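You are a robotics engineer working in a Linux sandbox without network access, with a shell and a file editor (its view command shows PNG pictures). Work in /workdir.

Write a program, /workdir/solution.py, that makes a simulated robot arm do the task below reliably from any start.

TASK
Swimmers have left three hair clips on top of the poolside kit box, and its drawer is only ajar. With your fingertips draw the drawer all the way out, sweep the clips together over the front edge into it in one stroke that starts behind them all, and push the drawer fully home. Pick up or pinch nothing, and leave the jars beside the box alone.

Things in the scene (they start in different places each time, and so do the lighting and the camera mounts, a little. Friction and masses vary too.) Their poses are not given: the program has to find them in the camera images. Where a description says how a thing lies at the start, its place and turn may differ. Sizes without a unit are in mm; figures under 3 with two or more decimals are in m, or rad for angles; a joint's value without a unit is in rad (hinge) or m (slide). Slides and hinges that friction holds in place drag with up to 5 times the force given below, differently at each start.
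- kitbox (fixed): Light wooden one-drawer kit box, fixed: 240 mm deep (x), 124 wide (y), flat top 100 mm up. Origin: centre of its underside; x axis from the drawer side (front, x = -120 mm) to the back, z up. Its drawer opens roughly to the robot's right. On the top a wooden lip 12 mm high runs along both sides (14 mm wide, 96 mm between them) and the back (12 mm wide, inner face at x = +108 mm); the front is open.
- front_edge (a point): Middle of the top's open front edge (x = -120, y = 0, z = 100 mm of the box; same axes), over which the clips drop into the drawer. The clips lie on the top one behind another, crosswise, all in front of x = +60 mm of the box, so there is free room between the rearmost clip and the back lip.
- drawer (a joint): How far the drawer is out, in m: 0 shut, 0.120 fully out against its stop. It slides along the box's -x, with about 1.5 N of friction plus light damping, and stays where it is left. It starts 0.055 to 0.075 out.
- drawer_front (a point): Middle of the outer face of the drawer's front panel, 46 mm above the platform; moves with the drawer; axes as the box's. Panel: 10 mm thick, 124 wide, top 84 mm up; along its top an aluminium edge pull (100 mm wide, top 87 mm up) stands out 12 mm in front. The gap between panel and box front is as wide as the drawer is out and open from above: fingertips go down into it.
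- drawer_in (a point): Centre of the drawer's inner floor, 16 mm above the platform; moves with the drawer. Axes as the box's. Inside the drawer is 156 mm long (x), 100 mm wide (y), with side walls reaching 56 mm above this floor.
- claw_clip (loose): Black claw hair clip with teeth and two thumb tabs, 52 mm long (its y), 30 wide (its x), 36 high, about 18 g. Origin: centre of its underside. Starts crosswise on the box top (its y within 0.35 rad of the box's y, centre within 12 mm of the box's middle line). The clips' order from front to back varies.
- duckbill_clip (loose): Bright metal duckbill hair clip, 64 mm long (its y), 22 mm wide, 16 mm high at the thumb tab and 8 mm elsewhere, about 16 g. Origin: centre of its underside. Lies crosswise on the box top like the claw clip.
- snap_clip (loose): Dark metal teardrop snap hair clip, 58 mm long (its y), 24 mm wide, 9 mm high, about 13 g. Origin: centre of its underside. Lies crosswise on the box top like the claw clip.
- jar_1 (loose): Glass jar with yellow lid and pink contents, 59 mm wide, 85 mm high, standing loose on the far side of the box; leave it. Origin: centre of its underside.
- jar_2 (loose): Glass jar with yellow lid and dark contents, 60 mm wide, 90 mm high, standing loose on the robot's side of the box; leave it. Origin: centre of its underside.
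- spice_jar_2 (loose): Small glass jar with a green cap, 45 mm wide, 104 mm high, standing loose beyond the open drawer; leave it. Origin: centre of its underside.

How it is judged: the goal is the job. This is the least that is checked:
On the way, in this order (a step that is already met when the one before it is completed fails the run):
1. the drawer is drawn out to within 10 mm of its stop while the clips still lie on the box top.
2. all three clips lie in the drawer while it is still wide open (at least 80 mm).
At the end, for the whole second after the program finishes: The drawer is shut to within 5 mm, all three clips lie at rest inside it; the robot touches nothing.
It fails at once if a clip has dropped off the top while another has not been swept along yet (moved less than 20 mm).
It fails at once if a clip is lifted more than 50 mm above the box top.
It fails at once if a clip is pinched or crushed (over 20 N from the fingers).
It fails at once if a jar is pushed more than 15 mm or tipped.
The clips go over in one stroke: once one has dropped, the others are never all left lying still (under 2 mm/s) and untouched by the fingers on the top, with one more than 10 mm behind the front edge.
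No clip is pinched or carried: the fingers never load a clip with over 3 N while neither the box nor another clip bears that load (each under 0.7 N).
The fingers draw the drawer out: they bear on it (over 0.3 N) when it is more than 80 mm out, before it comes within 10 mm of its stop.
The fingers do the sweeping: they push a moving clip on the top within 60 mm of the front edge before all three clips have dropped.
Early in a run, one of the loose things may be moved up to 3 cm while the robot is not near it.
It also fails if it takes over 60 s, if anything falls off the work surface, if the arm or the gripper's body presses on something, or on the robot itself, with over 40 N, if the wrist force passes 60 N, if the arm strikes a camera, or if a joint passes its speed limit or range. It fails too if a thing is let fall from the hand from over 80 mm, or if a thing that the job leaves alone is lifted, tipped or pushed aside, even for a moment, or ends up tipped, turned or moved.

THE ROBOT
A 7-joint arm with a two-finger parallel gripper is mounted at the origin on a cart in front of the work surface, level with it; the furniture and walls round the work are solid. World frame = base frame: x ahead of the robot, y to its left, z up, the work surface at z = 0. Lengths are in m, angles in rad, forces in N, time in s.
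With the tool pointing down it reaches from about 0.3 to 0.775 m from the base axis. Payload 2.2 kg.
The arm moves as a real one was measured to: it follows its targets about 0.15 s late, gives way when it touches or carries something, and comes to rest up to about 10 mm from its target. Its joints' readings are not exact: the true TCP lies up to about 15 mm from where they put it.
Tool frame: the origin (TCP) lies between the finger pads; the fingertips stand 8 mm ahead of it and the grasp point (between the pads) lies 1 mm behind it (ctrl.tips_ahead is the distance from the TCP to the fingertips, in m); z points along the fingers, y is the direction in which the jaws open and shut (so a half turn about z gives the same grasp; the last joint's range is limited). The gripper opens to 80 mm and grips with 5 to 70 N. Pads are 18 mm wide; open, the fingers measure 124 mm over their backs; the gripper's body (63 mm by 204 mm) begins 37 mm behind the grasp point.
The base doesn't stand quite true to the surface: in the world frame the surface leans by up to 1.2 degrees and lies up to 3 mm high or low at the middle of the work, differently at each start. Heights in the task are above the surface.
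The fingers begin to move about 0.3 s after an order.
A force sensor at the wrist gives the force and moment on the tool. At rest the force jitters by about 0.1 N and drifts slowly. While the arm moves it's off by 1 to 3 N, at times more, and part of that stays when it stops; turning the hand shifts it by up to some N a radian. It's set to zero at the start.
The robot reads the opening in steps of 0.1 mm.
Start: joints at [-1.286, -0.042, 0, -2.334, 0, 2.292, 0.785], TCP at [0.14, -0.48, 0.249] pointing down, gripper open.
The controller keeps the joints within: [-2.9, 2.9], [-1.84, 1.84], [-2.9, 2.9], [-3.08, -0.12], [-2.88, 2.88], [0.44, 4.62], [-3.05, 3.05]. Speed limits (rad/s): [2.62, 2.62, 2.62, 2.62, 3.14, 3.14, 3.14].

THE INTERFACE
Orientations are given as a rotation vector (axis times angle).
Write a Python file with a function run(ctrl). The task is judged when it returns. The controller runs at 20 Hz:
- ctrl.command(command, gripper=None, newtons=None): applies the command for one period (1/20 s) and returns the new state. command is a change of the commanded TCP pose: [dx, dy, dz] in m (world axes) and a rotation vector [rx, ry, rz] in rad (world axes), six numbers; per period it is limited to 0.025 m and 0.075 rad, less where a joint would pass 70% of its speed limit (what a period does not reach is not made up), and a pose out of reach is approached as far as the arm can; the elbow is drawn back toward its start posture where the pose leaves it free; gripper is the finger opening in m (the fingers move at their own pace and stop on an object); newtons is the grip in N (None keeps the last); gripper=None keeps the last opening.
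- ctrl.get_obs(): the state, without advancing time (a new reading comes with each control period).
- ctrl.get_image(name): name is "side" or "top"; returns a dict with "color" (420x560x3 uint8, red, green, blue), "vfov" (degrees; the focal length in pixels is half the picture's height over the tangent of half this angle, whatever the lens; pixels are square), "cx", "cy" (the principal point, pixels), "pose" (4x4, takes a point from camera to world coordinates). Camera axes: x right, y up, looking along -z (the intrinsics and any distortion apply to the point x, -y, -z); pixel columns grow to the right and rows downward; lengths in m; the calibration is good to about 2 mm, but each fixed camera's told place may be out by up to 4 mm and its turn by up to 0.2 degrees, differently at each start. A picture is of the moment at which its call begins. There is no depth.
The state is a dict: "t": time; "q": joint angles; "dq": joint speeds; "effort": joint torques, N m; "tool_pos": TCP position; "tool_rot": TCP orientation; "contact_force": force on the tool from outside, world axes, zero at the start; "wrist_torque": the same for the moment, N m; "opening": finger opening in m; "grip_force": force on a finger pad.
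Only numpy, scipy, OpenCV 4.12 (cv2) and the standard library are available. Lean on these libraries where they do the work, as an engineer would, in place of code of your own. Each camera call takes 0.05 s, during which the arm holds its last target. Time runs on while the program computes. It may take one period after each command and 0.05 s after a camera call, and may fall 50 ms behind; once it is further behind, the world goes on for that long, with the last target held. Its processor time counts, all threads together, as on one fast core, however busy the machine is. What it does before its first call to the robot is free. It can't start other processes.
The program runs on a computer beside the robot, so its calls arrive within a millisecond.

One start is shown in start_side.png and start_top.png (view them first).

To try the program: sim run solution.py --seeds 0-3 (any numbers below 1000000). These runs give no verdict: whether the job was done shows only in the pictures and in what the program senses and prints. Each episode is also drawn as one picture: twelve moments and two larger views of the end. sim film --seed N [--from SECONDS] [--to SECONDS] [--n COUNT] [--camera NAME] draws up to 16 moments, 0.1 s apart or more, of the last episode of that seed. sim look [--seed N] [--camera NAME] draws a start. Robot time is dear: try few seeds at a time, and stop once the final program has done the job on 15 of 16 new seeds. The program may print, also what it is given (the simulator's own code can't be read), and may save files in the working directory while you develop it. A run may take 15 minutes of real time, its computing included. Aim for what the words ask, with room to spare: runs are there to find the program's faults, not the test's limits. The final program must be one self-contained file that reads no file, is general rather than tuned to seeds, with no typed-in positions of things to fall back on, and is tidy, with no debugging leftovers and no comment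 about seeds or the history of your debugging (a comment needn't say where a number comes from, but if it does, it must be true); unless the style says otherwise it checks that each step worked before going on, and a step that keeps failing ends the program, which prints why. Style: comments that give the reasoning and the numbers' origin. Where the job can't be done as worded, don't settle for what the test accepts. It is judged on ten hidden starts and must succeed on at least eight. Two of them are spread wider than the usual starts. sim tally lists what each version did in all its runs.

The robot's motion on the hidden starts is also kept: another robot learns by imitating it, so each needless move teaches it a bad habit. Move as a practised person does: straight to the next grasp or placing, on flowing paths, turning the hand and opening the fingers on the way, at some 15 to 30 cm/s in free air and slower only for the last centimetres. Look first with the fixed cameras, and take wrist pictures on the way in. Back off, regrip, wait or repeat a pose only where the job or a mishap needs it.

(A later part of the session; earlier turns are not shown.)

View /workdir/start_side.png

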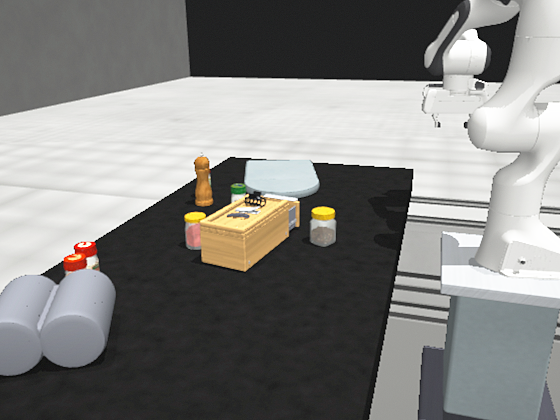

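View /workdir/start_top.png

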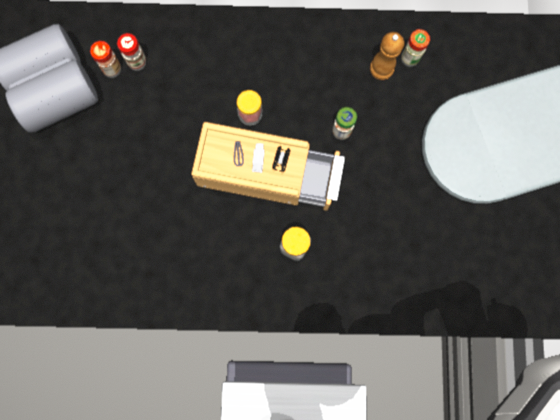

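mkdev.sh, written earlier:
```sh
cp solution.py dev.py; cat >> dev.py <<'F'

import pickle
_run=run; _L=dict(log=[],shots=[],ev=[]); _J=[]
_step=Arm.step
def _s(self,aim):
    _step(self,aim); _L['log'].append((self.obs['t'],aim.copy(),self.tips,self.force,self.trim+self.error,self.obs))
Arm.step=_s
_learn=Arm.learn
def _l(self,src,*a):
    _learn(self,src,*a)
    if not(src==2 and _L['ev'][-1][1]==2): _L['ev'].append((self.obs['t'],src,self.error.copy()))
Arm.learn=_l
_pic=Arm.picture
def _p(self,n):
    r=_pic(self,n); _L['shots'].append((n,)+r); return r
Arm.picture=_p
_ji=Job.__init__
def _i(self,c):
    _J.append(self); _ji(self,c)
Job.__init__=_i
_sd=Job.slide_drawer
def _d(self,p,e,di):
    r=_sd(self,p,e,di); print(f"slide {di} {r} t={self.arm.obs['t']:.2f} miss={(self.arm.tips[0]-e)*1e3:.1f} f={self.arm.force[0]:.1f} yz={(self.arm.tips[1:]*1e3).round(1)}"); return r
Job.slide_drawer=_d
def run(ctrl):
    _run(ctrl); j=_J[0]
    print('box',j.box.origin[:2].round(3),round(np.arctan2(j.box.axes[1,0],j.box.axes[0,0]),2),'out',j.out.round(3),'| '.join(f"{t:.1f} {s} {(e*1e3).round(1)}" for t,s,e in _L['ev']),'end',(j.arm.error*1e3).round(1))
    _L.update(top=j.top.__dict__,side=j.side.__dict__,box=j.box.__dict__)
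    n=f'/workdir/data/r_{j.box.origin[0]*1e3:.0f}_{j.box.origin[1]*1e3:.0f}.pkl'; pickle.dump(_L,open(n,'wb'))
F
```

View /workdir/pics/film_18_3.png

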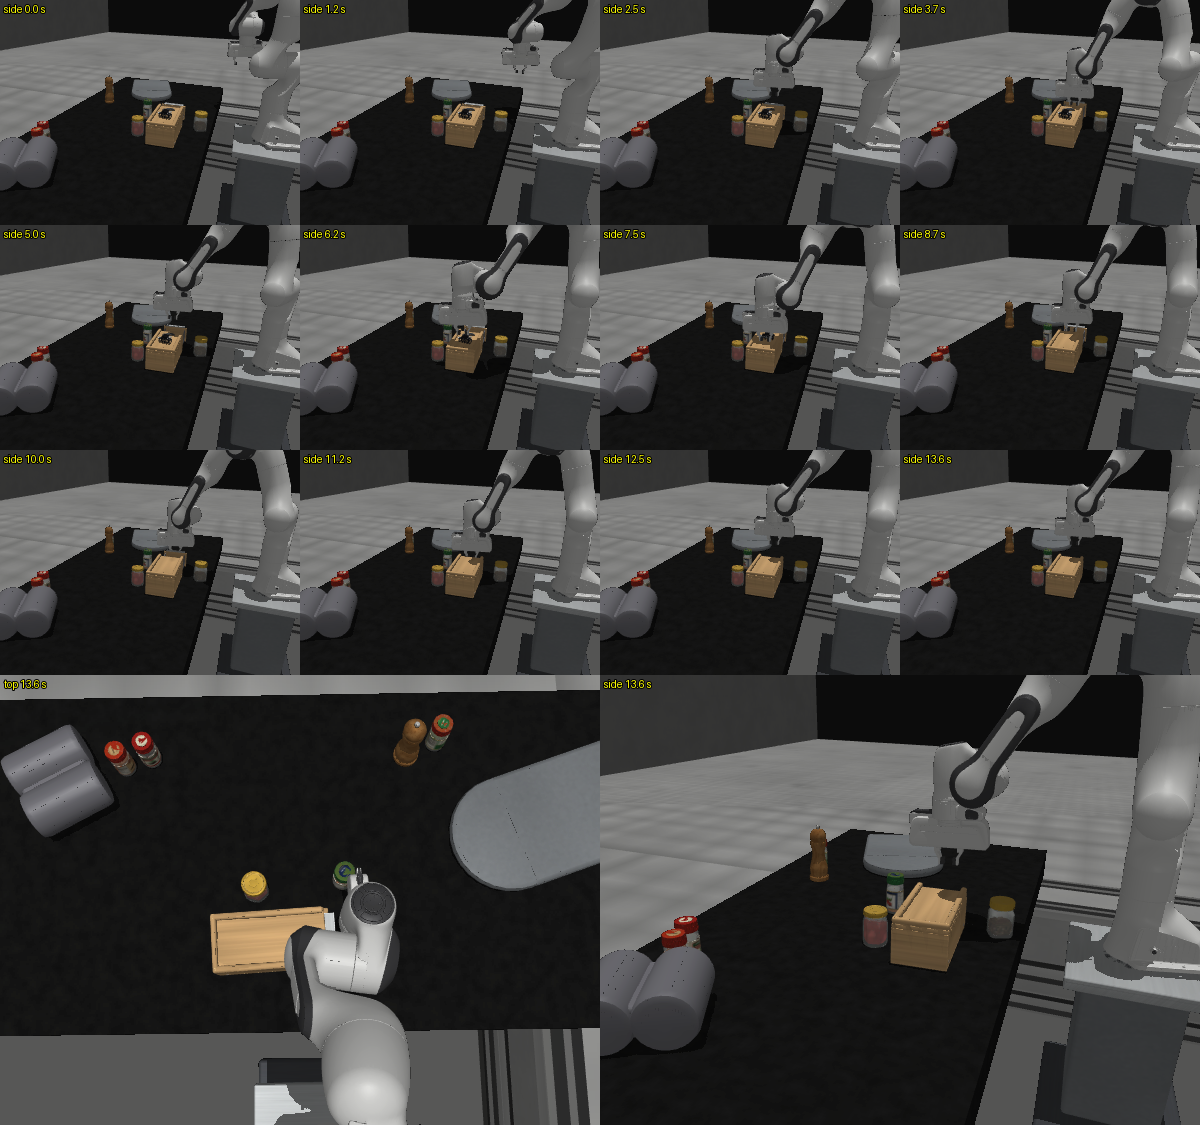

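```bash
cd /workdir; python3 - <<'E'
s=open('solution.py').read()
def R(a,b):
    global s
    assert s.count(a)==1,a
    s=s.replace(a,b)
R("FINGER_HALF = 0.009  # half the pads' 18 mm width, which lies along the box","FINGER_HALF = 0.008  # half a finger's width along the box, as measured by touch")
R("# 17 mm below the pull's top;","# 15 mm below the pull's top;")
R("HOOK_Z = 0.070","HOOK_Z = 0.072")
R("0.28, 0.15, 0.11, 0.04","0.26, 0.14, 0.11, 0.04")
R('''        self.aim = self.reading        # where the fingertips should be
        self.trim = np.zeros(3)        # added to the aim to get them there
        self.servo = np.ones(3)        # axes on which the trim adapts: those free of contact
        self.sent = self.aim.copy()
        self.past_times, self.past_aims = [self.obs["t"]], [self.aim]
''','''        self.allowed = np.zeros(3)     # as much of the error as the targets allow for so far
        self.aim = self.reading        # where the fingertips should be
        self.trim = np.zeros(3)        # added to the target against the joints' friction
        self.gliding = False           # on the box top, where only y is steered by position
        self.sent = self.aim.copy()
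        self.past_times, self.past_targets = [self.obs["t"]], [self.aim]
''')
R('''    def picture(self, name):''','''    def relax(self):
        """Aim at where the fingertips are, which takes the load off whatever they press on."""
        self.aim, self.allowed = self.tips, self.error.copy()
        self.past_times, self.past_targets = [self.obs["t"]], [self.reading]

    def picture(self, name):''')
a=s.index("        # Joint friction leaves the arm"); b=s.index("        move *= min(")
s=s[:a]+'''        self.allowed += np.clip(self.error - self.allowed, -0.002, 0.002)  # blend corrections in
        target = aim - self.allowed
        # Joint friction leaves the arm up to 10 mm short. A mild PI loop (stronger integral
        # action sways) takes that out, except in contact, where it would only build up force.
        due = point_at(self.obs["t"] - LAG, self.past_times[-20:], self.past_targets[-20:])
        steered = np.array([0, 1, 0]) if self.gliding else np.linalg.norm(self.force) < 4.0
        short = steered * np.clip(due - self.reading, -0.010, 0.010)
        self.trim = np.clip(self.trim + 0.06 * short, -0.012, 0.012)
        move = target + self.trim + 0.4 * short - self.sent
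'''+s[b:]
R("self.past_aims.append(aim)","self.past_targets.append(target)")
R("        arm.servo[0] = 0\n","")
R('''        self.arm.servo[0] = 1
        return self.arm.tips + [-direction * 0.020, 0, 0], NEAR, 0.012''','''        self.arm.relax()
        return self.arm.tips + [-direction * 0.015, 0, 0], NEAR, 0.012''')
R("((stop_x - 0.002, 0, HOOK_Z), SLIDE, 0)","((stop_x + 0.005, 0, HOOK_Z), SLIDE, 0)")
R("((home_x + 0.002, 0, HOOK_Z), SLIDE, 0)","((home_x - 0.005, 0, HOOK_Z), SLIDE, 0)")
R("((x, y, TOP_Z + 0.006), NEAR, 0)","((x, y, TOP_Z + 0.013), NEAR, 0)")
a=s.index("        arm.servo[:] = 0, 1, 0"); b=s.index("            if arm.force[0] > JAM:")
s=s[:a]+'''        arm.relax()
        arm.gliding = True
        arm.trim[2] = -0.002  # the arm presses with about 1.5 N per mm
        for _ in arm.follow([((FRONT_X - 0.070, y, TOP_Z), SLIDE, 0)]):
            arm.trim[2] += 0.00012 * np.clip(arm.force[2] - PRESS, -4, 4)
            if arm.tips[0] < FRONT_X:
                # The fingers' front has passed the edge; their heel still rests on the top.
                arm.touched(2, TOP_Z)
                arm.gliding, arm.trim[2] = False, 0.0
                return
'''+s[b:]
R("def stroke(self):","def stroke(self, y):")
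R("""                arm.touched(2, TOP_Z)
                return
            lead_in = [(arm""","""                arm.touched(2, TOP_Z)
                return y
            lead_in = [(arm""")
R('''            self.set_down_behind_clips(lead_in)
            self.stroke()''','''            self.stroke(self.set_down_behind_clips(lead_in))''')
R('''"""Arc over the clips and feel for the top between the rearmost one and the back lip."""''','''"""Arc over the clips and feel for the top behind the rearmost; returns the stroke's y."""''')
R('''        # A clip may have been moved since the first look; the rear of the top is in view now.
        self.clips = clips_on_top(self.top, arm.picture("top")[0], self.box) or self.clips
        lead_in = [self.let_go(-1)]
''','''        # A clip may have been moved since the first look; the rear of the top is in view now.
        self.clips = clips_on_top(self.top, arm.picture("top")[0], self.box) or self.clips
        lead_in = [self.let_go(-1)]
''')
open('solution.py','w').write(s)
E
sed -i 's/self.trim+self.error,self.obs/self.trim.copy(),self.obs/; s/^    if not(src==2.*: _L/    _L/' mkdev.sh; sh mkdev.sh; sim run dev.py --seeds 3-4;python3 l.py data/r_454_117.pkl 2 20 2; python3 l.py data/r_521_215.pkl 2 20 3
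```

```text
seed 3: ran (14.15 s)
  peaks (forces smoothed over 0.04 s; joint_speed as a share of its limit): {'wrist_N': 18.91, 'joint_speed': 0.28}
  printed:
    slide -1 True t=4.30 miss=-3.2 f=12.9 yz=[-0.3 71.2]
    slide 1 True t=11.95 miss=0.2 f=-13.7 yz=[-1.8 68.1]
    Done: the top is clear and the drawer is home.
    box [0.454 0.117] 1.63 out 0.071 2.2 side [ 0.5  3.6 -3.5]| 2.3 top [-1.9  2.8 -4. ]| 4.3 0 [ 1.2  3.2 -3.1]| 6.1 side [ 1.2  5.3 -3.1]| 7.0 2 [ 1.2  5.3 -2.9]| 9.1 2 [ 1.2  5.4 -2.3] end [ 1.2  5.4 -2.3]
seed 4: ran (14.65 s)
  peaks (forces smoothed over 0.04 s; joint_speed as a share of its limit): {'wrist_N': 15.1, 'joint_speed': 0.62}
  printed:
    slide -1 True t=4.70 miss=-1.3 f=11.9 yz=[-5.7 67. ]
    slide 1 True t=12.45 miss=0.2 f=-12.9 yz=[ 4.5 70.6]
    Done: the top is clear and the drawer is home.
    box [0.521 0.215] 1.28 out 0.062 2.6 side [  1.8   3.7 -11.3]| 2.7 top [ -0.1   2.9 -11.9]| 4.7 0 [  1.2   3.5 -11.5]| 6.5 side [  1.2   5.8 -12.2]| 7.5 2 [  1.3   6.4 -10. ]| 9.7 2 [ 1.3  6.5 -9.5] end [ 1.3  6.5 -9.5]
seed 3 drawn, picture: /workdir/pics/film_20_3.png
seed 4 drawn, picture: /workdir/pics/film_20_4.png
2 run
2.05 aim [-220.6   53.8  189.4] tips [-247.4   85.4  197.8] f [ 0.6  2.0 -0.1] trim [-0.4  0.3  1.4] v 0.26 dq 0.65
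2.15 aim [-200.7   37.4  186.0] tips [-227.1   67.9  194.9] f [0.4 1.2 0.7] trim [-0.8 -0.5  0.9] v 0.27 dq 0.64
2.35 aim [-169.3   11.4  166.2] tips [-195.1   39.8  184.3] f [ 1.2 -1.0  0.1] trim [-1.0 -1.2  0.4] v 0.20 dq 0.63
2.45 aim [-160.9    4.5  150.5] tips [-180.9   26.5  178.3] f [-1.6  0.9  2.0] trim [-0.8 -2.3 -0.2] v 0.21 dq 0.80
2.55 aim [-156.9    1.1  134.4] tips [-164.2   14.1  165.5] f [0.8 0.6 1.4] trim [-0.4 -3.3 -1.0] v 0.25 dq 0.79
2.65 aim [-155.6    0.1  119.4] tips [-153.3    7.0  146.9] f [ 2.6 -2.1 -1.8] trim [-0.6 -4.0 -1.8] v 0.22 dq 0.69
2.75 aim [-155.5    0.0  105.3] tips [-152.4    4.5  127.4] f [ 0.7 -1.0 -0.3] trim [-1.3 -4.5 -2.2] v 0.19 dq 0.59
2.85 aim [-155.5    0.0   91.3] tips [-157.4    3.7  110.4] f [-0.9 -0.9 -0.5] trim [-1.5 -5.0 -2.2] v 0.17 dq 0.47
2.95 aim [-156.3    0.0   78.7] tips [-159.9    2.9   96.7] f [-1.3  0.6 -1.0] trim [-1.2 -5.5 -2.0] v 0.13 dq 0.38
3.05 aim [-162.2    0.0   72.8] tips [-157.6    2.1   84.8] f [-0.7  0.5 -0.6] trim [-0.7 -5.8 -1.8] v 0.12 dq 0.31
3.15 aim [-173.1    0.0   72.0] tips [-156.7    1.6   75.6] f [ 1.8  0.7 -0.9] trim [-0.6 -6.0 -1.9] v 0.08 dq 0.29
3.25 aim [-184.1    0.0   72.0] tips [-164.7    0.7   71.1] f [ 0.4 -0.3 -1.4] trim [-0.8 -6.2 -1.9] v 0.11 dq 0.27
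3.35 aim [-195.1    0.0   72.0] tips [-179.2   -0.4   71.0] f [-0.9  0.3 -1.2] trim [-1.1 -6.2 -1.8] v 0.15 dq 0.27
3.45 aim [-206.1    0.0   72.0] tips [-189.3   -0.7   71.4] f [ 6.4  1.6 -0.4] trim [-1.1 -6.2 -1.8] v 0.07 dq 0.18
3.55 aim [-217.1    0.0   72.0] tips [-194.1   -0.5   71.4] f [ 8.8  0.6 -0.7] trim [-1.1 -6.2 -1.8] v 0.05 dq 0.17
3.65 aim [-227.0    0.0   72.0] tips [-202.5   -0.4   71.4] f [ 7.3 -0.1 -0.9] trim [-1.1 -6.2 -1.8] v 0.09 dq 0.25
3.75 aim [-231.4    0.0   72.0] tips [-213.5   -0.4   71.3] f [ 7.0  1.1 -0.3] trim [-1.1 -6.2 -1.8] v 0.11 dq 0.26
3.85 aim [-235.4    0.0   72.0] tips [-222.0   -0.4   71.3] f [5.9 1.7 0.2] trim [-1.1 -6.2 -1.8] v 0.07 dq 0.18
3.95 aim [-239.4    0.0   72.0] tips [-226.4   -0.3   71.3] f [6.8 1.2 0.3] trim [-1.1 -6.2 -1.8] v 0.04 dq 0.12
4.05 aim [-243.4    0.0   72.0] tips [-229.4   -0.3   71.3] f [6.9 1.4 0.2] trim [-1.1 -6.2 -1.8] v 0.03 dq 0.12
4.15 aim [-247.4    0.0   72.0] tips [-233.0   -0.3   71.3] f [ 7.0  0.9 -0.5] trim [-1.1 -6.2 -1.8] v 0.04 dq 0.13
4.25 aim [-251.4    0.0   72.0] tips [-235.1   -0.3   71.2] f [13.4  3.2  1.6] trim [-1.1 -6.2 -1.8] v 0.00 dq 0.11
4.40 aim [-231.1    0.0   72.1] tips [-232.1   -0.0   72.1] f [15.4  4.7  5.9] trim [-1.1 -6.2 -1.8] v 0.00 dq 0.08
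4.50 aim [-223.3    0.0   73.0] tips [-231.2   -0.3   72.0] f [ 0.1  0.6 -0.2] trim [-1.1 -6.2 -1.8] v 0.01 dq 0.12
4.60 aim [-216.0    0.0   79.5] tips [-228.6   -1.2   71.8] f [-0.6  0.4 -0.1] trim [-1.2 -6.2 -1.7] v 0.04 dq 0.17
4.70 aim [-212.4    0.0   94.2] tips [-221.3   -3.5   72.0] f [ 0.4 -0.3 -0.0] trim [-1.0 -6.0 -1.6] v 0.09 dq 0.18
4.80 aim [-207.5    0.0  116.7] tips [-214.7   -7.8   76.6] f [ 0.6  0.1 -3.5] trim [-0.8 -5.4 -1.1] v 0.10 dq 0.21
4.90 aim [-199.0    0.0  139.1] tips [-212.1  -11.9   91.9] f [ 1.2  0.6 -3.0] trim [-0.7 -5.0 -0.5] v 0.19 dq 0.54
5.00 aim [-185.6    0.1  154.0] tips [-209.4  -14.4  117.8] f [-1.8 -0.3 -0.9] trim [-0.4 -3.8  0.7] v 0.28 dq 0.71
5.10 aim [-166.7    0.1  162.7] tips [-198.6  -14.1  144.6] f [-3.3  0.1  0.8] trim [ 0.3 -2.6  1.7] v 0.29 dq 0.70
5.20 aim [-142.4    0.2  165.0] tips [-178.2  -10.5  162.9] f [-1.6  0.6  1.6] trim [ 0.9 -1.4  1.8] v 0.28 dq 0.50
5.30 aim [-116.4    0.4  165.0] tips [-151.9   -5.4  168.3] f [-0.3 -1.1  0.2] trim [ 0.9 -0.3  1.3] v 0.28 dq 0.44
5.40 aim [-90.4   0.5 165.0] tips [-125.2    0.2  164.5] f [1.1 0.3 0.5] trim [0.5 0.2 1.0] v 0.27 dq 0.51
5.50 aim [-64.4   0.6 165.0] tips [-101.1    2.2  161.9] f [-0.4  0.8 -1.3] trim [0.0 0.1 1.2] v 0.24 dq 0.51
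5.60 aim [-38.4   0.7 165.0] tips [-77.3   1.5 162.5] f [-0.1 -0.2 -0.2] trim [-0.2 -0.0  1.5] v 0.24 dq 0.53
5.70 aim [-12.4   0.8 165.0] tips [-51.4   1.0 163.9] f [1.4 0.8 1.1] trim [-0.2 -0.1  1.8] v 0.26 dq 0.58
5.80 aim [ 13.6   0.9 165.0] tips [-24.2   1.8 165.7] f [ 0.1  0.4 -1.0] trim [-0.2 -0.2  1.9] v 0.27 dq 0.59
5.90 aim [ 39.4   1.0 165.0] tips [  2.3   3.7 167.5] f [ 1.2  2.2 -0.1] trim [-0.4 -0.4  1.7] v 0.26 dq 0.57
6.00 aim [ 59.8   1.1 164.6] tips [ 27.6   5.2 168.9] f [ 0.2  2.1 -0.8] trim [-0.6 -0.7  1.4] v 0.25 dq 0.53
6.15 aim [ 75.8   1.2 154.6] tips [ 59.9   7.8 168.0] f [ 0.9  1.0 -0.7] trim [-0.6 -1.3  0.9] v 0.20 dq 0.36
6.25 aim [ 79.0   1.2 140.6] tips [ 70.4   7.7 163.7] f [ 1.1 -0.2  0.8] trim [-0.6 -1.8  0.5] v 0.10 dq 0.31
6.35 aim [ 79.0   1.2 126.6] tips [ 75.5   8.0 153.4] f [ 1.3 -0.4 -0.7] trim [-0.4 -2.5 -0.1] v 0.13 dq 0.39
6.45 aim [ 79.0   1.2 114.6] tips [ 76.4   7.2 137.7] f [-1.4 -0.9 -0.6] trim [-0.1 -3.3 -0.7] v 0.17 dq 0.46
6.55 aim [ 79.0   1.2 109.4] tips [ 75.6   5.6 120.9] f [-0.8 -0.0 -1.3] trim [ 0.2 -4.0 -1.1] v 0.17 dq 0.43
6.65 aim [ 79.0   1.2 105.4] tips [ 75.9   3.7 108.5] f [ 0.2 -0.9 -2.1] trim [ 0.6 -4.5 -1.1] v 0.11 dq 0.27
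6.75 aim [ 79.0   1.2 101.4] tips [ 77.4   2.0 103.4] f [-0.1 -1.3 -0.6] trim [ 1.0 -4.7 -0.7] v 0.04 dq 0.14
6.85 aim [79.0  1.2 97.4] tips [ 78.6   1.4 102.6] f [-0.6 -0.3 -0.2] trim [ 1.1 -4.8 -0.3] v 0.01 dq 0.13
6.95 aim [79.0  1.2 93.4] tips [ 78.8   1.4 102.0] f [-0.2 -0.3 -0.2] trim [ 1.2 -4.8 -0.3] v 0.01 dq 0.13
7.05 aim [79.0  1.2 89.4] tips [78.5  1.3 99.8] f [-2.6 11.4 23.5] trim [ 1.2 -4.8 -0.7] v 0.02 dq 0.11
7.15 aim [ 74.4   1.3 100.0] tips [ 78.5   1.3 100.1] f [-1.9  6.1 12.7] trim [ 1.2 -4.8 -1.5] v 0.00 dq 0.10
7.25 aim [ 64.0   1.3 100.0] tips [ 78.3   1.2 100.3] f [2.7 6.0 7.6] trim [ 1.2 -4.8 -0.6] v 0.00 dq 0.04
7.35 aim [ 53.0   1.3 100.0] tips [ 76.2   0.3 100.3] f [5.2 2.4 5.0] trim [ 1.2 -4.8  0.1] v 0.04 dq 0.12
7.45 aim [ 42.0   1.3 100.0] tips [ 67.0  -3.0 100.2] f [5.3 1.0 5.6] trim [ 1.2 -4.6  0.3] v 0.11 dq 0.23
7.55 aim [ 31.0   1.3 100.0] tips [ 54.8  -5.5 100.2] f [ 4.2 -0.6  4.4] trim [ 1.2 -4.0  0.6] v 0.12 dq 0.25
7.65 aim [ 20.0   1.3 100.0] tips [ 43.1  -5.7 100.1] f [ 3.6 -0.2  4.8] trim [ 1.2 -3.2  0.9] v 0.12 dq 0.26
7.75 aim [  9.0   1.3 100.0] tips [ 31.4  -4.5 100.0] f [ 3.6 -0.5  4.0] trim [ 1.2 -2.4  1.0] v 0.12 dq 0.27
7.85 aim [ -2.0   1.2 100.0] tips [ 19.6  -3.2 100.0] f [ 1.7 -0.2  4.1] trim [ 1.2 -1.7  1.0] v 0.12 dq 0.27
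7.95 aim [-13.0   1.2 100.0] tips [ 7.9 -2.2 99.9] f [ 3.3 -0.2  4.3] trim [ 1.2 -1.2  1.1] v 0.12 dq 0.27
8.05 aim [-24.0   1.2 100.0] tips [-3.4 -1.7 99.8] f [ 2.4 -0.8  3.6] trim [ 1.2 -0.8  1.1] v 0.11 dq 0.27
8.15 aim [-35.0   1.2 100.0] tips [-14.5  -1.4  99.8] f [ 2.6 -0.4  3.8] trim [ 1.2 -0.5  1.0] v 0.11 dq 0.27
8.25 aim [-46.0   1.2 100.0] tips [-25.5  -1.2  99.7] f [3.6 0.2 3.2] trim [ 1.2 -0.2  0.9] v 0.11 dq 0.27
8.35 aim [-57.0   1.2 100.0] tips [-36.5  -0.9  99.7] f [ 2.9 -1.1  4.0] trim [1.2 0.1 0.9] v 0.11 dq 0.27
8.45 aim [-68.0   1.2 100.0] tips [-47.5  -0.7  99.6] f [ 2.7 -0.8  3.5] trim [1.2 0.3 0.9] v 0.11 dq 0.27
8.55 aim [-79.0   1.2 100.0] tips [-58.7  -0.4  99.6] f [ 2.7 -1.3  3.0] trim [1.2 0.6 0.8] v 0.11 dq 0.27
8.65 aim [-90.0   1.2 100.0] tips [-69.9  -0.1  99.5] f [ 3.5 -0.9  4.0] trim [1.2 0.7 0.7] v 0.11 dq 0.27
8.75 aim [-101.0    1.2  100.0] tips [-81.0   0.1  99.5] f [ 3.1 -0.4  2.7] trim [1.2 0.9 0.6] v 0.11 dq 0.26
8.85 aim [-112.0    1.2  100.0] tips [-91.9   0.3  99.4] f [ 3.0 -0.1  3.3] trim [1.2 1.0 0.3] v 0.11 dq 0.26
8.95 aim [-123.0    1.2  100.0] tips [-103.0    0.5   99.4] f [ 2.4 -1.1  3.1] trim [1.2 1.1 0.1] v 0.11 dq 0.26
9.05 aim [-134.0    1.2  100.0] tips [-114.4    1.0   99.4] f [ 3.0 -1.3  1.8] trim [ 1.2  1.2 -0.2] v 0.12 dq 0.26
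9.15 aim [-145.7    1.2  101.6] tips [-126.6    2.0   99.8] f [-0.5 -2.0 -0.3] trim [1.1 1.2 0.0] v 0.13 dq 0.26
9.25 aim [-159.3    1.2  105.0] tips [-140.4    3.7   99.6] f [-0.2 -0.3  0.5] trim [0.9 1.1 0.1] v 0.14 dq 0.30
9.35 aim [-174.5    1.2  108.1] tips [-154.3    4.6  100.2] f [-0.7  0.3 -0.3] trim [1.1 0.7 0.3] v 0.14 dq 0.30
9.45 aim [-195.7    1.0  110.0] tips [-167.9    3.0  102.5] f [-0.7  0.3  0.3] trim [1.3 0.4 0.7] v 0.14 dq 0.32
9.55 aim [-221.6    0.8  110.0] tips [-184.7    0.5  106.1] f [-0.4 -0.8  0.7] trim [1.4 0.2 1.2] v 0.19 dq 0.43
9.65 aim [-247.6    0.5  110.0] tips [-208.5    0.3  109.8] f [-0.2 -0.1  0.1] trim [1.5 0.3 1.5] v 0.26 dq 0.57
9.75 aim [-269.0    0.2  110.0] tips [-236.6    2.9  113.4] f [-0.5 -1.7  0.8] trim [1.5 0.3 1.4] v 0.29 dq 0.60
9.85 aim [-282.3    0.1  107.1] tips [-262.2    5.5  115.4] f [-3.3 -0.6  1.0] trim [ 1.8 -0.1  0.9] v 0.24 dq 0.48
9.95 aim [-288.9    0.0   98.3] tips [-278.6    5.5  113.8] f [-2.3 -0.5  0.9] trim [ 2.1 -0.7  0.3] v 0.14 dq 0.27
10.05 aim [-290.0    0.0   84.4] tips [-285.2    4.8  106.8] f [-0.6 -1.0 -0.0] trim [ 2.3 -1.3 -0.2] v 0.10 dq 0.31
10.15 aim [-287.0    0.0   75.0] tips [-285.9    5.5   94.6] f [-0.5 -0.2 -0.6] trim [ 2.0 -1.9 -0.6] v 0.13 dq 0.37
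10.30 aim [-272.4    0.0   72.0] tips [-284.3    4.7   75.7] f [-2.2  0.0 -0.3] trim [ 1.5 -2.6 -0.9] v 0.11 dq 0.26
10.40 aim [-261.4    0.0   72.0] tips [-278.5    2.7   69.2] f [-0.6 -0.0 -2.0] trim [ 1.3 -3.1 -0.8] v 0.09 dq 0.16
10.50 aim [-250.4    0.0   72.0] tips [-269.0   -0.6   68.1] f [-6.3  5.2  2.4] trim [ 1.4 -3.3 -0.4] v 0.10 dq 0.17
10.60 aim [-239.4    0.0   72.0] tips [-263.3   -0.8   68.0] f [-8.8  2.0 -0.7] trim [ 1.4 -3.3 -0.4] v 0.05 dq 0.13
10.70 aim [-228.4    0.0   72.0] tips [-255.4   -0.9   68.0] f [-8.8  2.4  1.3] trim [ 1.4 -3.3 -0.4] v 0.09 dq 0.18
10.80 aim [-217.4    0.0   72.0] tips [-243.9   -1.0   67.9] f [-7.7  3.8  2.1] trim [ 1.4 -3.3 -0.4] v 0.12 dq 0.23
10.90 aim [-206.4    0.0   72.0] tips [-231.4   -1.1   67.9] f [-8.3  3.8  1.9] trim [ 1.4 -3.3 -0.4] v 0.13 dq 0.24
11.00 aim [-195.4    0.0   72.0] tips [-219.4   -1.2   67.9] f [-8.1  1.9  1.8] trim [ 1.4 -3.3 -0.4] v 0.12 dq 0.23
11.10 aim [-184.4    0.0   72.0] tips [-208.2   -1.3   67.9] f [-7.7  2.6  2.2] trim [ 1.4 -3.3 -0.4] v 0.11 dq 0.22
11.20 aim [-173.4    0.0   72.0] tips [-197.3   -1.4   67.9] f [-6.8  2.3  2.3] trim [ 1.4 -3.3 -0.4] v 0.11 dq 0.22
11.30 aim [-162.4    0.0   72.0] tips [-186.2   -1.5   67.9] f [-8.2  3.0  1.2] trim [ 1.4 -3.3 -0.4] v 0.11 dq 0.23
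11.40 aim [-153.8    0.0   72.0] tips [-175.1   -1.6   68.0] f [-7.5  2.4  1.1] trim [ 1.4 -3.3 -0.4] v 0.11 dq 0.25
11.50 aim [-149.7    0.0   72.0] tips [-164.7   -1.7   68.0] f [-7.0  2.3  1.7] trim [ 1.4 -3.3 -0.4] v 0.10 dq 0.21
11.60 aim [-145.7    0.0   72.0] tips [-157.8   -1.7   68.0] f [-7.1  1.7  1.5] trim [ 1.4 -3.3 -0.4] v 0.06 dq 0.12
11.70 aim [-141.7    0.0   72.0] tips [-154.5   -1.7   68.0] f [-7.4  1.7  1.9] trim [ 1.4 -3.3 -0.4] v 0.03 dq 0.07
11.80 aim [-137.7    0.0   72.0] tips [-152.0   -1.8   68.0] f [-7.6  2.2  1.5] trim [ 1.4 -3.3 -0.4] v 0.03 dq 0.07
11.90 aim [-133.7    0.0   72.0] tips [-149.9   -1.7   68.1] f [-9.2 -0.2 -1.1] trim [ 1.4 -3.3 -0.4] v 0.01 dq 0.07
12.00 aim [-150.8   -1.8   68.1] tips [-149.8   -1.8   68.1] f [-14.9   1.5   1.5] trim [ 1.4 -3.3 -0.4] v 0.00 dq 0.04
12.10 aim [-158.6   -1.8   68.9] tips [-150.4   -1.8   68.2] f [-1.4 -0.0 -0.3] trim [ 1.4 -3.3 -0.4] v 0.01 dq 0.01
12.20 aim [-166.2   -1.8   75.5] tips [-151.7   -2.1   68.3] f [ 0.0 -0.3 -0.1] trim [ 1.5 -3.3 -0.5] v 0.02 dq 0.06
12.30 aim [-169.9   -1.8   88.5] tips [-157.7   -2.3   69.0] f [ 0.1  0.5 -0.1] trim [ 1.1 -3.2 -0.4] v 0.07 dq 0.12
12.40 aim [-173.3   -1.8  102.1] tips [-166.7   -5.6   74.2] f [-0.5 -0.8 -0.6] trim [ 0.5 -3.1 -0.0] v 0.12 dq 0.16
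12.50 aim [-176.7   -1.8  115.7] tips [-173.9   -9.7   86.0] f [-1.7 -1.9 -0.8] trim [ 0.5 -2.5  1.0] v 0.15 dq 0.35
12.60 aim [-179.2   -1.8  125.6] tips [-176.8  -11.1  102.9] f [-1.1 -0.6 -0.5] trim [ 0.7 -1.5  2.0] v 0.18 dq 0.47
12.70 aim [-179.8   -1.8  128.1] tips [-177.2  -10.7  120.5] f [ 0.7 -1.6  0.5] trim [ 0.9 -0.4  2.6] v 0.17 dq 0.42
12.80 aim [-179.8   -1.8  128.1] tips [-177.3   -7.3  130.8] f [-0.8 -0.7  1.4] trim [0.7 0.6 2.6] v 0.09 dq 0.22
2.10 aim [-314.6   42.5  195.9] tips [-353.2   59.5  203.9] f [-0.6  0.7  0.9] trim [-0.2  0.9  2.0] v 0.25 dq 0.69
2.25 aim [-277.0   32.7  192.2] tips [-314.9   49.2  200.5] f [-1.0  0.5  0.2] trim [-0.0 -0.4  1.2] v 0.27 dq 0.67
2.40 aim [-239.4   22.9  188.6] tips [-276.6   38.2  196.5] f [ 0.1 -0.5 -1.7] trim [-0.0 -1.6  0.4] v 0.26 dq 0.72
2.55 aim [-202.2   13.3  183.8] tips [-240.5   27.9  192.2] f [-0.5  0.5 -0.4] trim [-0.0 -2.5 -0.3] v 0.25 dq 0.79
2.80 aim [-159.8    2.3  154.4] tips [-189.2   15.5  171.2] f [-1.0  1.3  0.4] trim [ 0.6 -3.5 -1.1] v 0.18 dq 0.70
2.95 aim [-152.1    0.3  130.4] tips [-163.1    7.4  155.3] f [3.8 0.8 1.2] trim [ 1.8 -4.6 -2.3] v 0.22 dq 0.74
3.10 aim [-151.0    0.0  108.6] tips [-150.8    4.3  130.0] f [ 1.3  1.1 -0.4] trim [ 1.8 -5.2 -2.8] v 0.18 dq 0.54
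3.25 aim [-151.0    0.0   87.6] tips [-154.8    1.0  106.5] f [ 0.7 -0.5 -1.0] trim [ 1.8 -5.7 -2.6] v 0.15 dq 0.39
3.40 aim [-155.8    0.0   73.7] tips [-154.4    0.6   87.3] f [ 0.9 -1.0  0.2] trim [ 2.6 -5.8 -2.2] v 0.12 dq 0.40
3.55 aim [-171.5    0.0   72.0] tips [-154.7    1.7   72.5] f [ 1.4  0.6 -0.6] trim [ 3.0 -6.0 -2.2] v 0.08 dq 0.32
3.70 aim [-188.0    0.0   72.0] tips [-169.4   -3.9   68.1] f [0.6 0.2 0.3] trim [ 2.6 -6.1 -1.9] v 0.13 dq 0.26
3.85 aim [-204.5    0.0   72.0] tips [-180.8   -5.8   66.8] f [6.6 1.1 0.9] trim [ 2.5 -5.8 -1.6] v 0.05 dq 0.19
4.00 aim [-221.0    0.0   72.0] tips [-193.4   -5.9   66.7] f [5.7 2.2 1.5] trim [ 2.5 -5.8 -1.6] v 0.10 dq 0.30
4.15 aim [-230.9    0.0   72.0] tips [-210.4   -5.8   66.9] f [4.7 3.0 2.6] trim [ 2.5 -5.8 -1.6] v 0.11 dq 0.30
4.30 aim [-236.9    0.0   72.0] tips [-222.1   -5.8   66.9] f [5.5 1.7 1.0] trim [ 2.5 -5.8 -1.6] v 0.06 dq 0.17
4.45 aim [-242.9    0.0   72.0] tips [-227.4   -5.8   67.0] f [5.9 2.1 2.6] trim [ 2.5 -5.8 -1.6] v 0.03 dq 0.13
4.60 aim [-248.9    0.0   72.0] tips [-233.4   -5.8   67.1] f [17.3  3.9  0.1] trim [ 2.5 -5.8 -1.6] v 0.04 dq 0.18
4.80 aim [-231.1   -5.2   67.5] tips [-232.1   -5.2   67.5] f [14.0  2.2  2.5] trim [ 2.5 -5.8 -1.6] v 0.00 dq 0.09
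4.95 aim [-219.1   -5.0   70.8] tips [-230.3   -5.7   67.7] f [-0.3  0.5 -0.2] trim [ 2.4 -5.8 -1.6] v 0.02 dq 0.20
5.10 aim [-212.6   -4.0   89.5] tips [-219.9   -7.3   70.1] f [ 1.3  0.3 -0.8] trim [ 2.4 -5.7 -1.7] v 0.10 dq 0.20
5.25 aim [-205.0   -2.1  124.5] tips [-207.8  -11.9   79.3] f [ 0.9 -1.0 -2.7] trim [ 2.2 -5.0 -1.1] v 0.12 dq 0.26
5.40 aim [-188.3   -0.5  151.7] tips [-202.5  -16.2  111.7] f [-1.2 -0.1 -1.5] trim [ 1.4 -3.3  0.7] v 0.28 dq 0.72
5.55 aim [-159.5    0.7  164.1] tips [-187.8  -10.5  152.9] f [-0.4 -0.5  0.7] trim [ 1.2 -1.5  2.1] v 0.29 dq 0.56
5.70 aim [-121.4    1.5  165.0] tips [-157.9    1.4  171.3] f [-0.6 -0.8  3.3] trim [ 1.0 -0.3  1.3] v 0.25 dq 0.46
5.85 aim [-82.4   2.2 165.0] tips [-121.0    9.3  169.9] f [-0.9  2.4 -0.7] trim [ 0.8 -1.0  0.1] v 0.25 dq 0.47
6.00 aim [-43.4   3.0 165.0] tips [-82.2   6.5 167.7] f [-1.4 -0.1 -0.0] trim [ 0.7 -2.3 -0.6] v 0.26 dq 0.55
6.15 aim [ -4.4   3.8 165.0] tips [-42.2   4.8 166.4] f [ 1.0 -0.3 -1.3] trim [ 0.7 -2.8 -1.0] v 0.27 dq 0.80
6.30 aim [ 34.6   4.5 165.0] tips [ -8.3   4.4 164.4] f [-0.7  0.6  0.1] trim [ 0.7 -3.1 -1.2] v 0.22 dq 1.56
6.45 aim [ 64.4   5.1 163.6] tips [ 28.6   5.9 163.5] f [-0.9 -0.0 -1.4] trim [ 1.6 -3.2 -1.0] v 0.26 dq 1.50
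6.65 aim [ 78.9   5.4 143.4] tips [ 70.1  10.5 161.0] f [-0.9  1.0  0.5] trim [ 2.2 -3.7 -0.8] v 0.14 dq 0.50
6.80 aim [ 79.0   5.4 122.3] tips [ 74.8   7.4 145.2] f [ 0.5  0.4 -1.6] trim [ 2.3 -4.2 -1.1] v 0.15 dq 0.35
6.95 aim [ 79.0   5.4 110.1] tips [ 71.3   6.2 120.6] f [ 0.1 -0.8  0.0] trim [ 3.3 -4.5 -1.2] v 0.16 dq 0.31
7.10 aim [ 79.0   5.4 104.1] tips [ 73.9   4.4 106.9] f [-1.6 -0.1 -1.5] trim [ 4.6 -4.5 -0.8] v 0.06 dq 0.13
7.25 aim [79.0  5.4 98.1] tips [ 76.3   3.9 104.7] f [-1.1 -0.2 -0.4] trim [ 5.4 -4.3 -0.4] v 0.01 dq 0.02
7.40 aim [79.0  5.4 92.1] tips [ 76.2   4.3 101.5] f [-1.3 -0.3  0.2] trim [ 5.8 -4.0 -0.7] v 0.03 dq 0.08
7.55 aim [75.0  5.0 99.9] tips [76.4  5.0 99.9] f [-5.2  2.2  8.5] trim [ 6.2 -3.9 -2.0] v 0.00 dq 0.00
7.70 aim [62.0  5.0 99.9] tips [ 76.2   4.8 100.0] f [-0.5  4.1  4.9] trim [ 6.2 -3.9 -0.9] v 0.00 dq 0.02
7.85 aim [45.5  5.1 99.9] tips [72.7  3.0 99.9] f [4.4 1.9 5.1] trim [ 6.2 -3.8 -0.9] v 0.05 dq 0.14
8.00 aim [29.0  5.1 99.9] tips [58.1 -1.2 99.7] f [5.2 1.4 4.6] trim [ 6.2 -3.2 -0.5] v 0.12 dq 0.28
8.15 aim [12.5  5.1 99.9] tips [39.9 -2.1 99.7] f [ 1.5 -1.1  4.5] trim [ 6.2 -1.9 -0.4] v 0.12 dq 0.33
8.30 aim [-4.0  5.1 99.9] tips [23.1 -0.1 99.6] f [ 3.9 -0.9  4.4] trim [ 6.2 -0.7 -0.4] v 0.11 dq 0.32
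8.45 aim [-20.5   5.1  99.9] tips [ 6.5  1.5 99.6] f [3.1 0.9 4.1] trim [ 6.2  0.1 -0.4] v 0.11 dq 0.28
8.60 aim [-37.0   5.2  99.9] tips [-10.2   2.0  99.6] f [2.5 0.2 2.7] trim [ 6.2  0.7 -0.6] v 0.11 dq 0.26
8.75 aim [-53.5   5.2  99.9] tips [-26.5   2.4  99.5] f [ 3.9 -0.2  3.3] trim [ 6.2  1.2 -0.8] v 0.11 dq 0.25
8.90 aim [-70.0   5.2  99.9] tips [-42.5   2.9  99.5] f [ 5.1 -0.5  4.2] trim [ 6.2  1.7 -0.8] v 0.11 dq 0.24
9.05 aim [-86.5   5.2  99.9] tips [-58.6   3.3  99.5] f [3.7 0.6 5.1] trim [ 6.2  2.1 -0.8] v 0.11 dq 0.23
9.20 aim [-103.0    5.3  100.0] tips [-75.0   3.8  99.5] f [4.0 0.5 5.2] trim [ 6.2  2.4 -0.3] v 0.11 dq 0.22
9.35 aim [-119.5    5.3  100.0] tips [-91.5   4.2  99.6] f [ 3.6 -0.3  5.3] trim [ 6.2  2.7 -0.2] v 0.11 dq 0.21
9.50 aim [-136.0    5.3  100.0] tips [-108.2    4.5   99.6] f [ 3.0 -0.4  4.0] trim [6.2 2.8 0.0] v 0.11 dq 0.19
9.65 aim [-152.5    5.3  100.0] tips [-125.7    4.9   99.3] f [-0.2 -0.6  2.1] trim [6.2 3.0 0.2] v 0.12 dq 0.22
9.80 aim [-172.3    5.3  104.9] tips [-149.8    6.9   95.1] f [-2.5 -0.7 -0.0] trim [4.7 2.9 0.4] v 0.17 dq 0.29
9.95 aim [-197.2    4.9  109.3] tips [-173.0    4.0   97.8] f [-2.9 -0.2 -0.6] trim [4.6 2.8 1.6] v 0.15 dq 0.26
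10.10 aim [-234.5    3.0  110.0] tips [-194.3    1.9  106.4] f [ 0.2  1.0 -0.6] trim [4.5 3.2 2.6] v 0.17 dq 0.30
10.25 aim [-269.0    1.2  110.0] tips [-233.1    3.1  108.6] f [ 1.2 -0.6 -0.6] trim [4.0 3.6 3.0] v 0.30 dq 0.55
10.40 aim [-286.3    0.2  103.5] tips [-272.9    2.8  108.3] f [-2.1  0.7 -0.9] trim [4.1 3.4 3.3] v 0.22 dq 0.43
10.55 aim [-290.0    0.0   84.5] tips [-288.6    3.4  106.0] f [-2.6  0.0  0.2] trim [4.8 3.1 3.5] v 0.06 dq 0.16
10.70 aim [-283.4    0.0   72.8] tips [-287.9    7.5   94.7] f [-2.0 -0.2 -0.2] trim [4.9 2.2 2.5] v 0.11 dq 0.35
10.90 aim [-261.5    0.0   72.0] tips [-279.5    7.9   73.0] f [-2.8  1.1 -1.5] trim [4.5 0.7 1.2] v 0.10 dq 0.25
11.05 aim [-245.0    0.0   72.0] tips [-264.1    4.6   70.3] f [-6.2  4.3 -1.1] trim [ 4.7 -0.2  1.2] v 0.09 dq 0.17
11.20 aim [-228.5    0.0   72.0] tips [-251.8    4.8   70.6] f [-8.0 -0.9 -6.0] trim [ 4.7 -0.2  1.2] v 0.09 dq 0.19
11.35 aim [-212.0    0.0   72.0] tips [-236.1    4.8   70.6] f [-8.0  0.2 -6.4] trim [ 4.7 -0.2  1.2] v 0.11 dq 0.24
11.50 aim [-195.5    0.0   72.0] tips [-218.4    4.7   70.6] f [-6.8 -1.8 -6.0] trim [ 4.7 -0.2  1.2] v 0.12 dq 0.25
11.65 aim [-179.0    0.0   72.0] tips [-201.6    4.6   70.6] f [-6.9 -0.3 -5.0] trim [ 4.7 -0.2  1.2] v 0.11 dq 0.26
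11.80 aim [-162.5    0.0   72.0] tips [-185.3    4.5   70.7] f [-7.4 -0.3 -4.4] trim [ 4.7 -0.2  1.2] v 0.11 dq 0.25
11.95 aim [-151.7    0.0   72.0] tips [-169.1    4.5   70.7] f [-7.5  0.4 -2.8] trim [ 4.7 -0.2  1.2] v 0.11 dq 0.23
12.10 aim [-145.7    0.0   72.0] tips [-157.3    4.5   70.6] f [-6.9  1.1 -3.0] trim [ 4.7 -0.2  1.2] v 0.06 dq 0.12
12.25 aim [-139.7    0.0   72.0] tips [-152.4    4.5   70.6] f [-6.4  1.3 -3.9] trim [ 4.7 -0.2  1.2] v 0.03 dq 0.08
12.40 aim [-133.7    0.0   72.0] tips [-149.8    4.5   70.6] f [-11.6   1.1  -2.8] trim [ 4.7 -0.2  1.2] v 0.00 dq 0.06
12.55 aim [-153.8    4.5   70.6] tips [-149.9    4.6   70.5] f [-11.3   0.5  -1.6] trim [ 4.7 -0.2  1.2] v 0.00 dq 0.01
12.70 aim [-166.1    4.5   78.1] tips [-151.9    4.2   70.2] f [-0.2  0.2 -0.3] trim [ 4.8 -0.2  1.3] v 0.02 dq 0.07
12.85 aim [-171.6    4.5   97.9] tips [-159.9    0.6   72.3] f [-1.2  0.2 -1.8] trim [4.0 0.0 1.6] v 0.08 dq 0.15
13.00 aim [-176.7    4.5  118.2] tips [-167.4   -3.7   89.3] f [-0.8 -1.2 -0.9] trim [3.0 1.1 3.0] v 0.16 dq 0.46
13.15 aim [-179.6    4.5  129.8] tips [-171.7   -1.9  117.1] f [-1.8 -0.7 -0.9] trim [2.3 2.5 4.1] v 0.19 dq 0.54
13.30 aim [-179.8    4.5  130.6] tips [-176.2    4.1  134.7] f [-0.7  0.5  1.5] trim [1.4 3.3 3.9] v 0.09 dq 0.22
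```

```bash
cd /workdir; python3 - <<'E'
import pickle,numpy as np
np.set_printoptions(precision=2,suppress=True,linewidth=200)
d=pickle.load(open('data/r_521_215.pkl','rb'))
for l in d['log']:
    if 5.8<l[0]<7: print(round(l[0],2),l[5]['q'],l[5]['dq'])
s=open('solution.py').read()
def R(a,b):
    global s
    assert s.count(a)==1,a
    s=s.replace(a,b)
R('''        trail = []
''','''        trail, loads = [], []
''')
R('''            load = -direction * arm.force[0]
''','''            loads.append(-direction * arm.force[0])
''')
R("and load > 6.0:","and loads[-1] > np.median(loads[-20:]) + 4.0:")
R("if load > JAM:","if loads[-1] > JAM:")
R('''        The drawer's friction varies fivefold, so its end is told by the fingers
        standing still under load while their target moves on, not by force alone.''','''        The drawer's friction varies fivefold, so no fixed force marks its end: the
        fingers must stand still, and the load rise well above what sliding took.''')
s=s.replace("arm.force[2] > 3.0","arm.force[2] > TOUCH")
R('''PRESS = 4.0   # on the top while sweeping; just above the moving sensor's 1 to 3 N error
''','''TOUCH = 3.5   # just above the moving sensor's 1 to 3 N error
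PRESS = 4.0   # on the top while sweeping
''')
open('solution.py','w').write(s)
E
```

```text
5.85 [-0.09  0.03  0.3  -2.44 -0.02  2.49  2.85] [ 0.35  0.34  0.08  0.34  0.   -0.    0.47]
5.9 [-0.07  0.05  0.3  -2.42 -0.02  2.49  2.88] [ 0.35  0.4   0.06  0.44 -0.04 -0.    0.46]
5.95 [-0.05  0.07  0.3  -2.39 -0.03  2.49  2.9 ] [ 0.36  0.44  0.03  0.51 -0.09 -0.05  0.48]
6.0 [-0.04  0.09  0.3  -2.37 -0.03  2.48  2.92] [ 0.38  0.45  0.    0.55 -0.12 -0.1   0.49]
6.05 [-0.02  0.12  0.3  -2.34 -0.04  2.48  2.95] [ 0.4   0.45  0.    0.56 -0.11 -0.13  0.48]
6.1 [ 0.01  0.14  0.3  -2.31 -0.04  2.47  2.97] [ 0.51  0.43 -0.1   0.55 -0.05 -0.14  0.45]
6.15 [ 0.04  0.16  0.29 -2.28 -0.04  2.46  2.99] [ 0.8   0.39 -0.41  0.54 -0.   -0.15  0.38]
6.2 [ 0.09  0.18  0.26 -2.26 -0.04  2.46  3.01] [ 1.14  0.36 -0.78  0.52  0.   -0.16  0.32]
6.25 [ 0.15  0.19  0.21 -2.23 -0.04  2.45  3.02] [ 1.4   0.34 -1.08  0.5   0.09 -0.15  0.24]
6.3 [ 0.22  0.21  0.15 -2.21 -0.03  2.44  3.03] [ 1.56  0.35 -1.25  0.52  0.27 -0.16  0.13]
6.35 [ 0.31  0.23  0.09 -2.18 -0.02  2.43  3.04] [ 1.63  0.37 -1.3   0.55  0.4  -0.18  0.06]
6.4 [ 0.39  0.25  0.02 -2.15  0.01  2.42  3.04] [ 1.61  0.39 -1.27  0.59  0.47 -0.21  0.03]
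6.45 [ 0.46  0.27 -0.04 -2.12  0.03  2.41  3.04] [ 1.5   0.41 -1.16  0.62  0.48 -0.23  0.03]
6.5 [ 0.54  0.29 -0.09 -2.09  0.05  2.4   3.04] [ 1.31  0.42 -1.    0.62  0.44 -0.23  0.03]
6.6 [ 0.64  0.33 -0.17 -2.03  0.09  2.38  3.05] [ 0.79  0.37 -0.6   0.46  0.27 -0.16  0.02]
6.65 [ 0.67  0.35 -0.2  -2.01  0.1   2.37  3.05] [ 0.5   0.32 -0.4   0.33  0.17 -0.08  0.01]
6.7 [ 0.69  0.36 -0.21 -2.    0.11  2.37  3.05] [ 0.25  0.33 -0.23  0.25  0.14 -0.   -0.  ]
6.75 [ 0.7   0.38 -0.22 -1.99  0.12  2.37  3.05] [ 0.08  0.35 -0.11  0.17  0.11 -0.   -0.  ]
6.8 [ 0.7   0.4  -0.22 -1.98  0.12  2.37  3.05] [-0.    0.35 -0.05  0.11  0.09 -0.   -0.  ]
6.85 [ 0.7   0.41 -0.23 -1.98  0.12  2.37  3.05] [-0.    0.35 -0.05  0.07  0.09  0.03  0.  ]
6.9 [ 0.7   0.43 -0.23 -1.97  0.13  2.38  3.05] [ 0.    0.34 -0.01  0.06  0.09  0.13 -0.  ]
6.95 [ 0.7   0.45 -0.23 -1.97  0.13  2.38  3.05] [ 0.01  0.31 -0.    0.07  0.08  0.16  0.  ]
```

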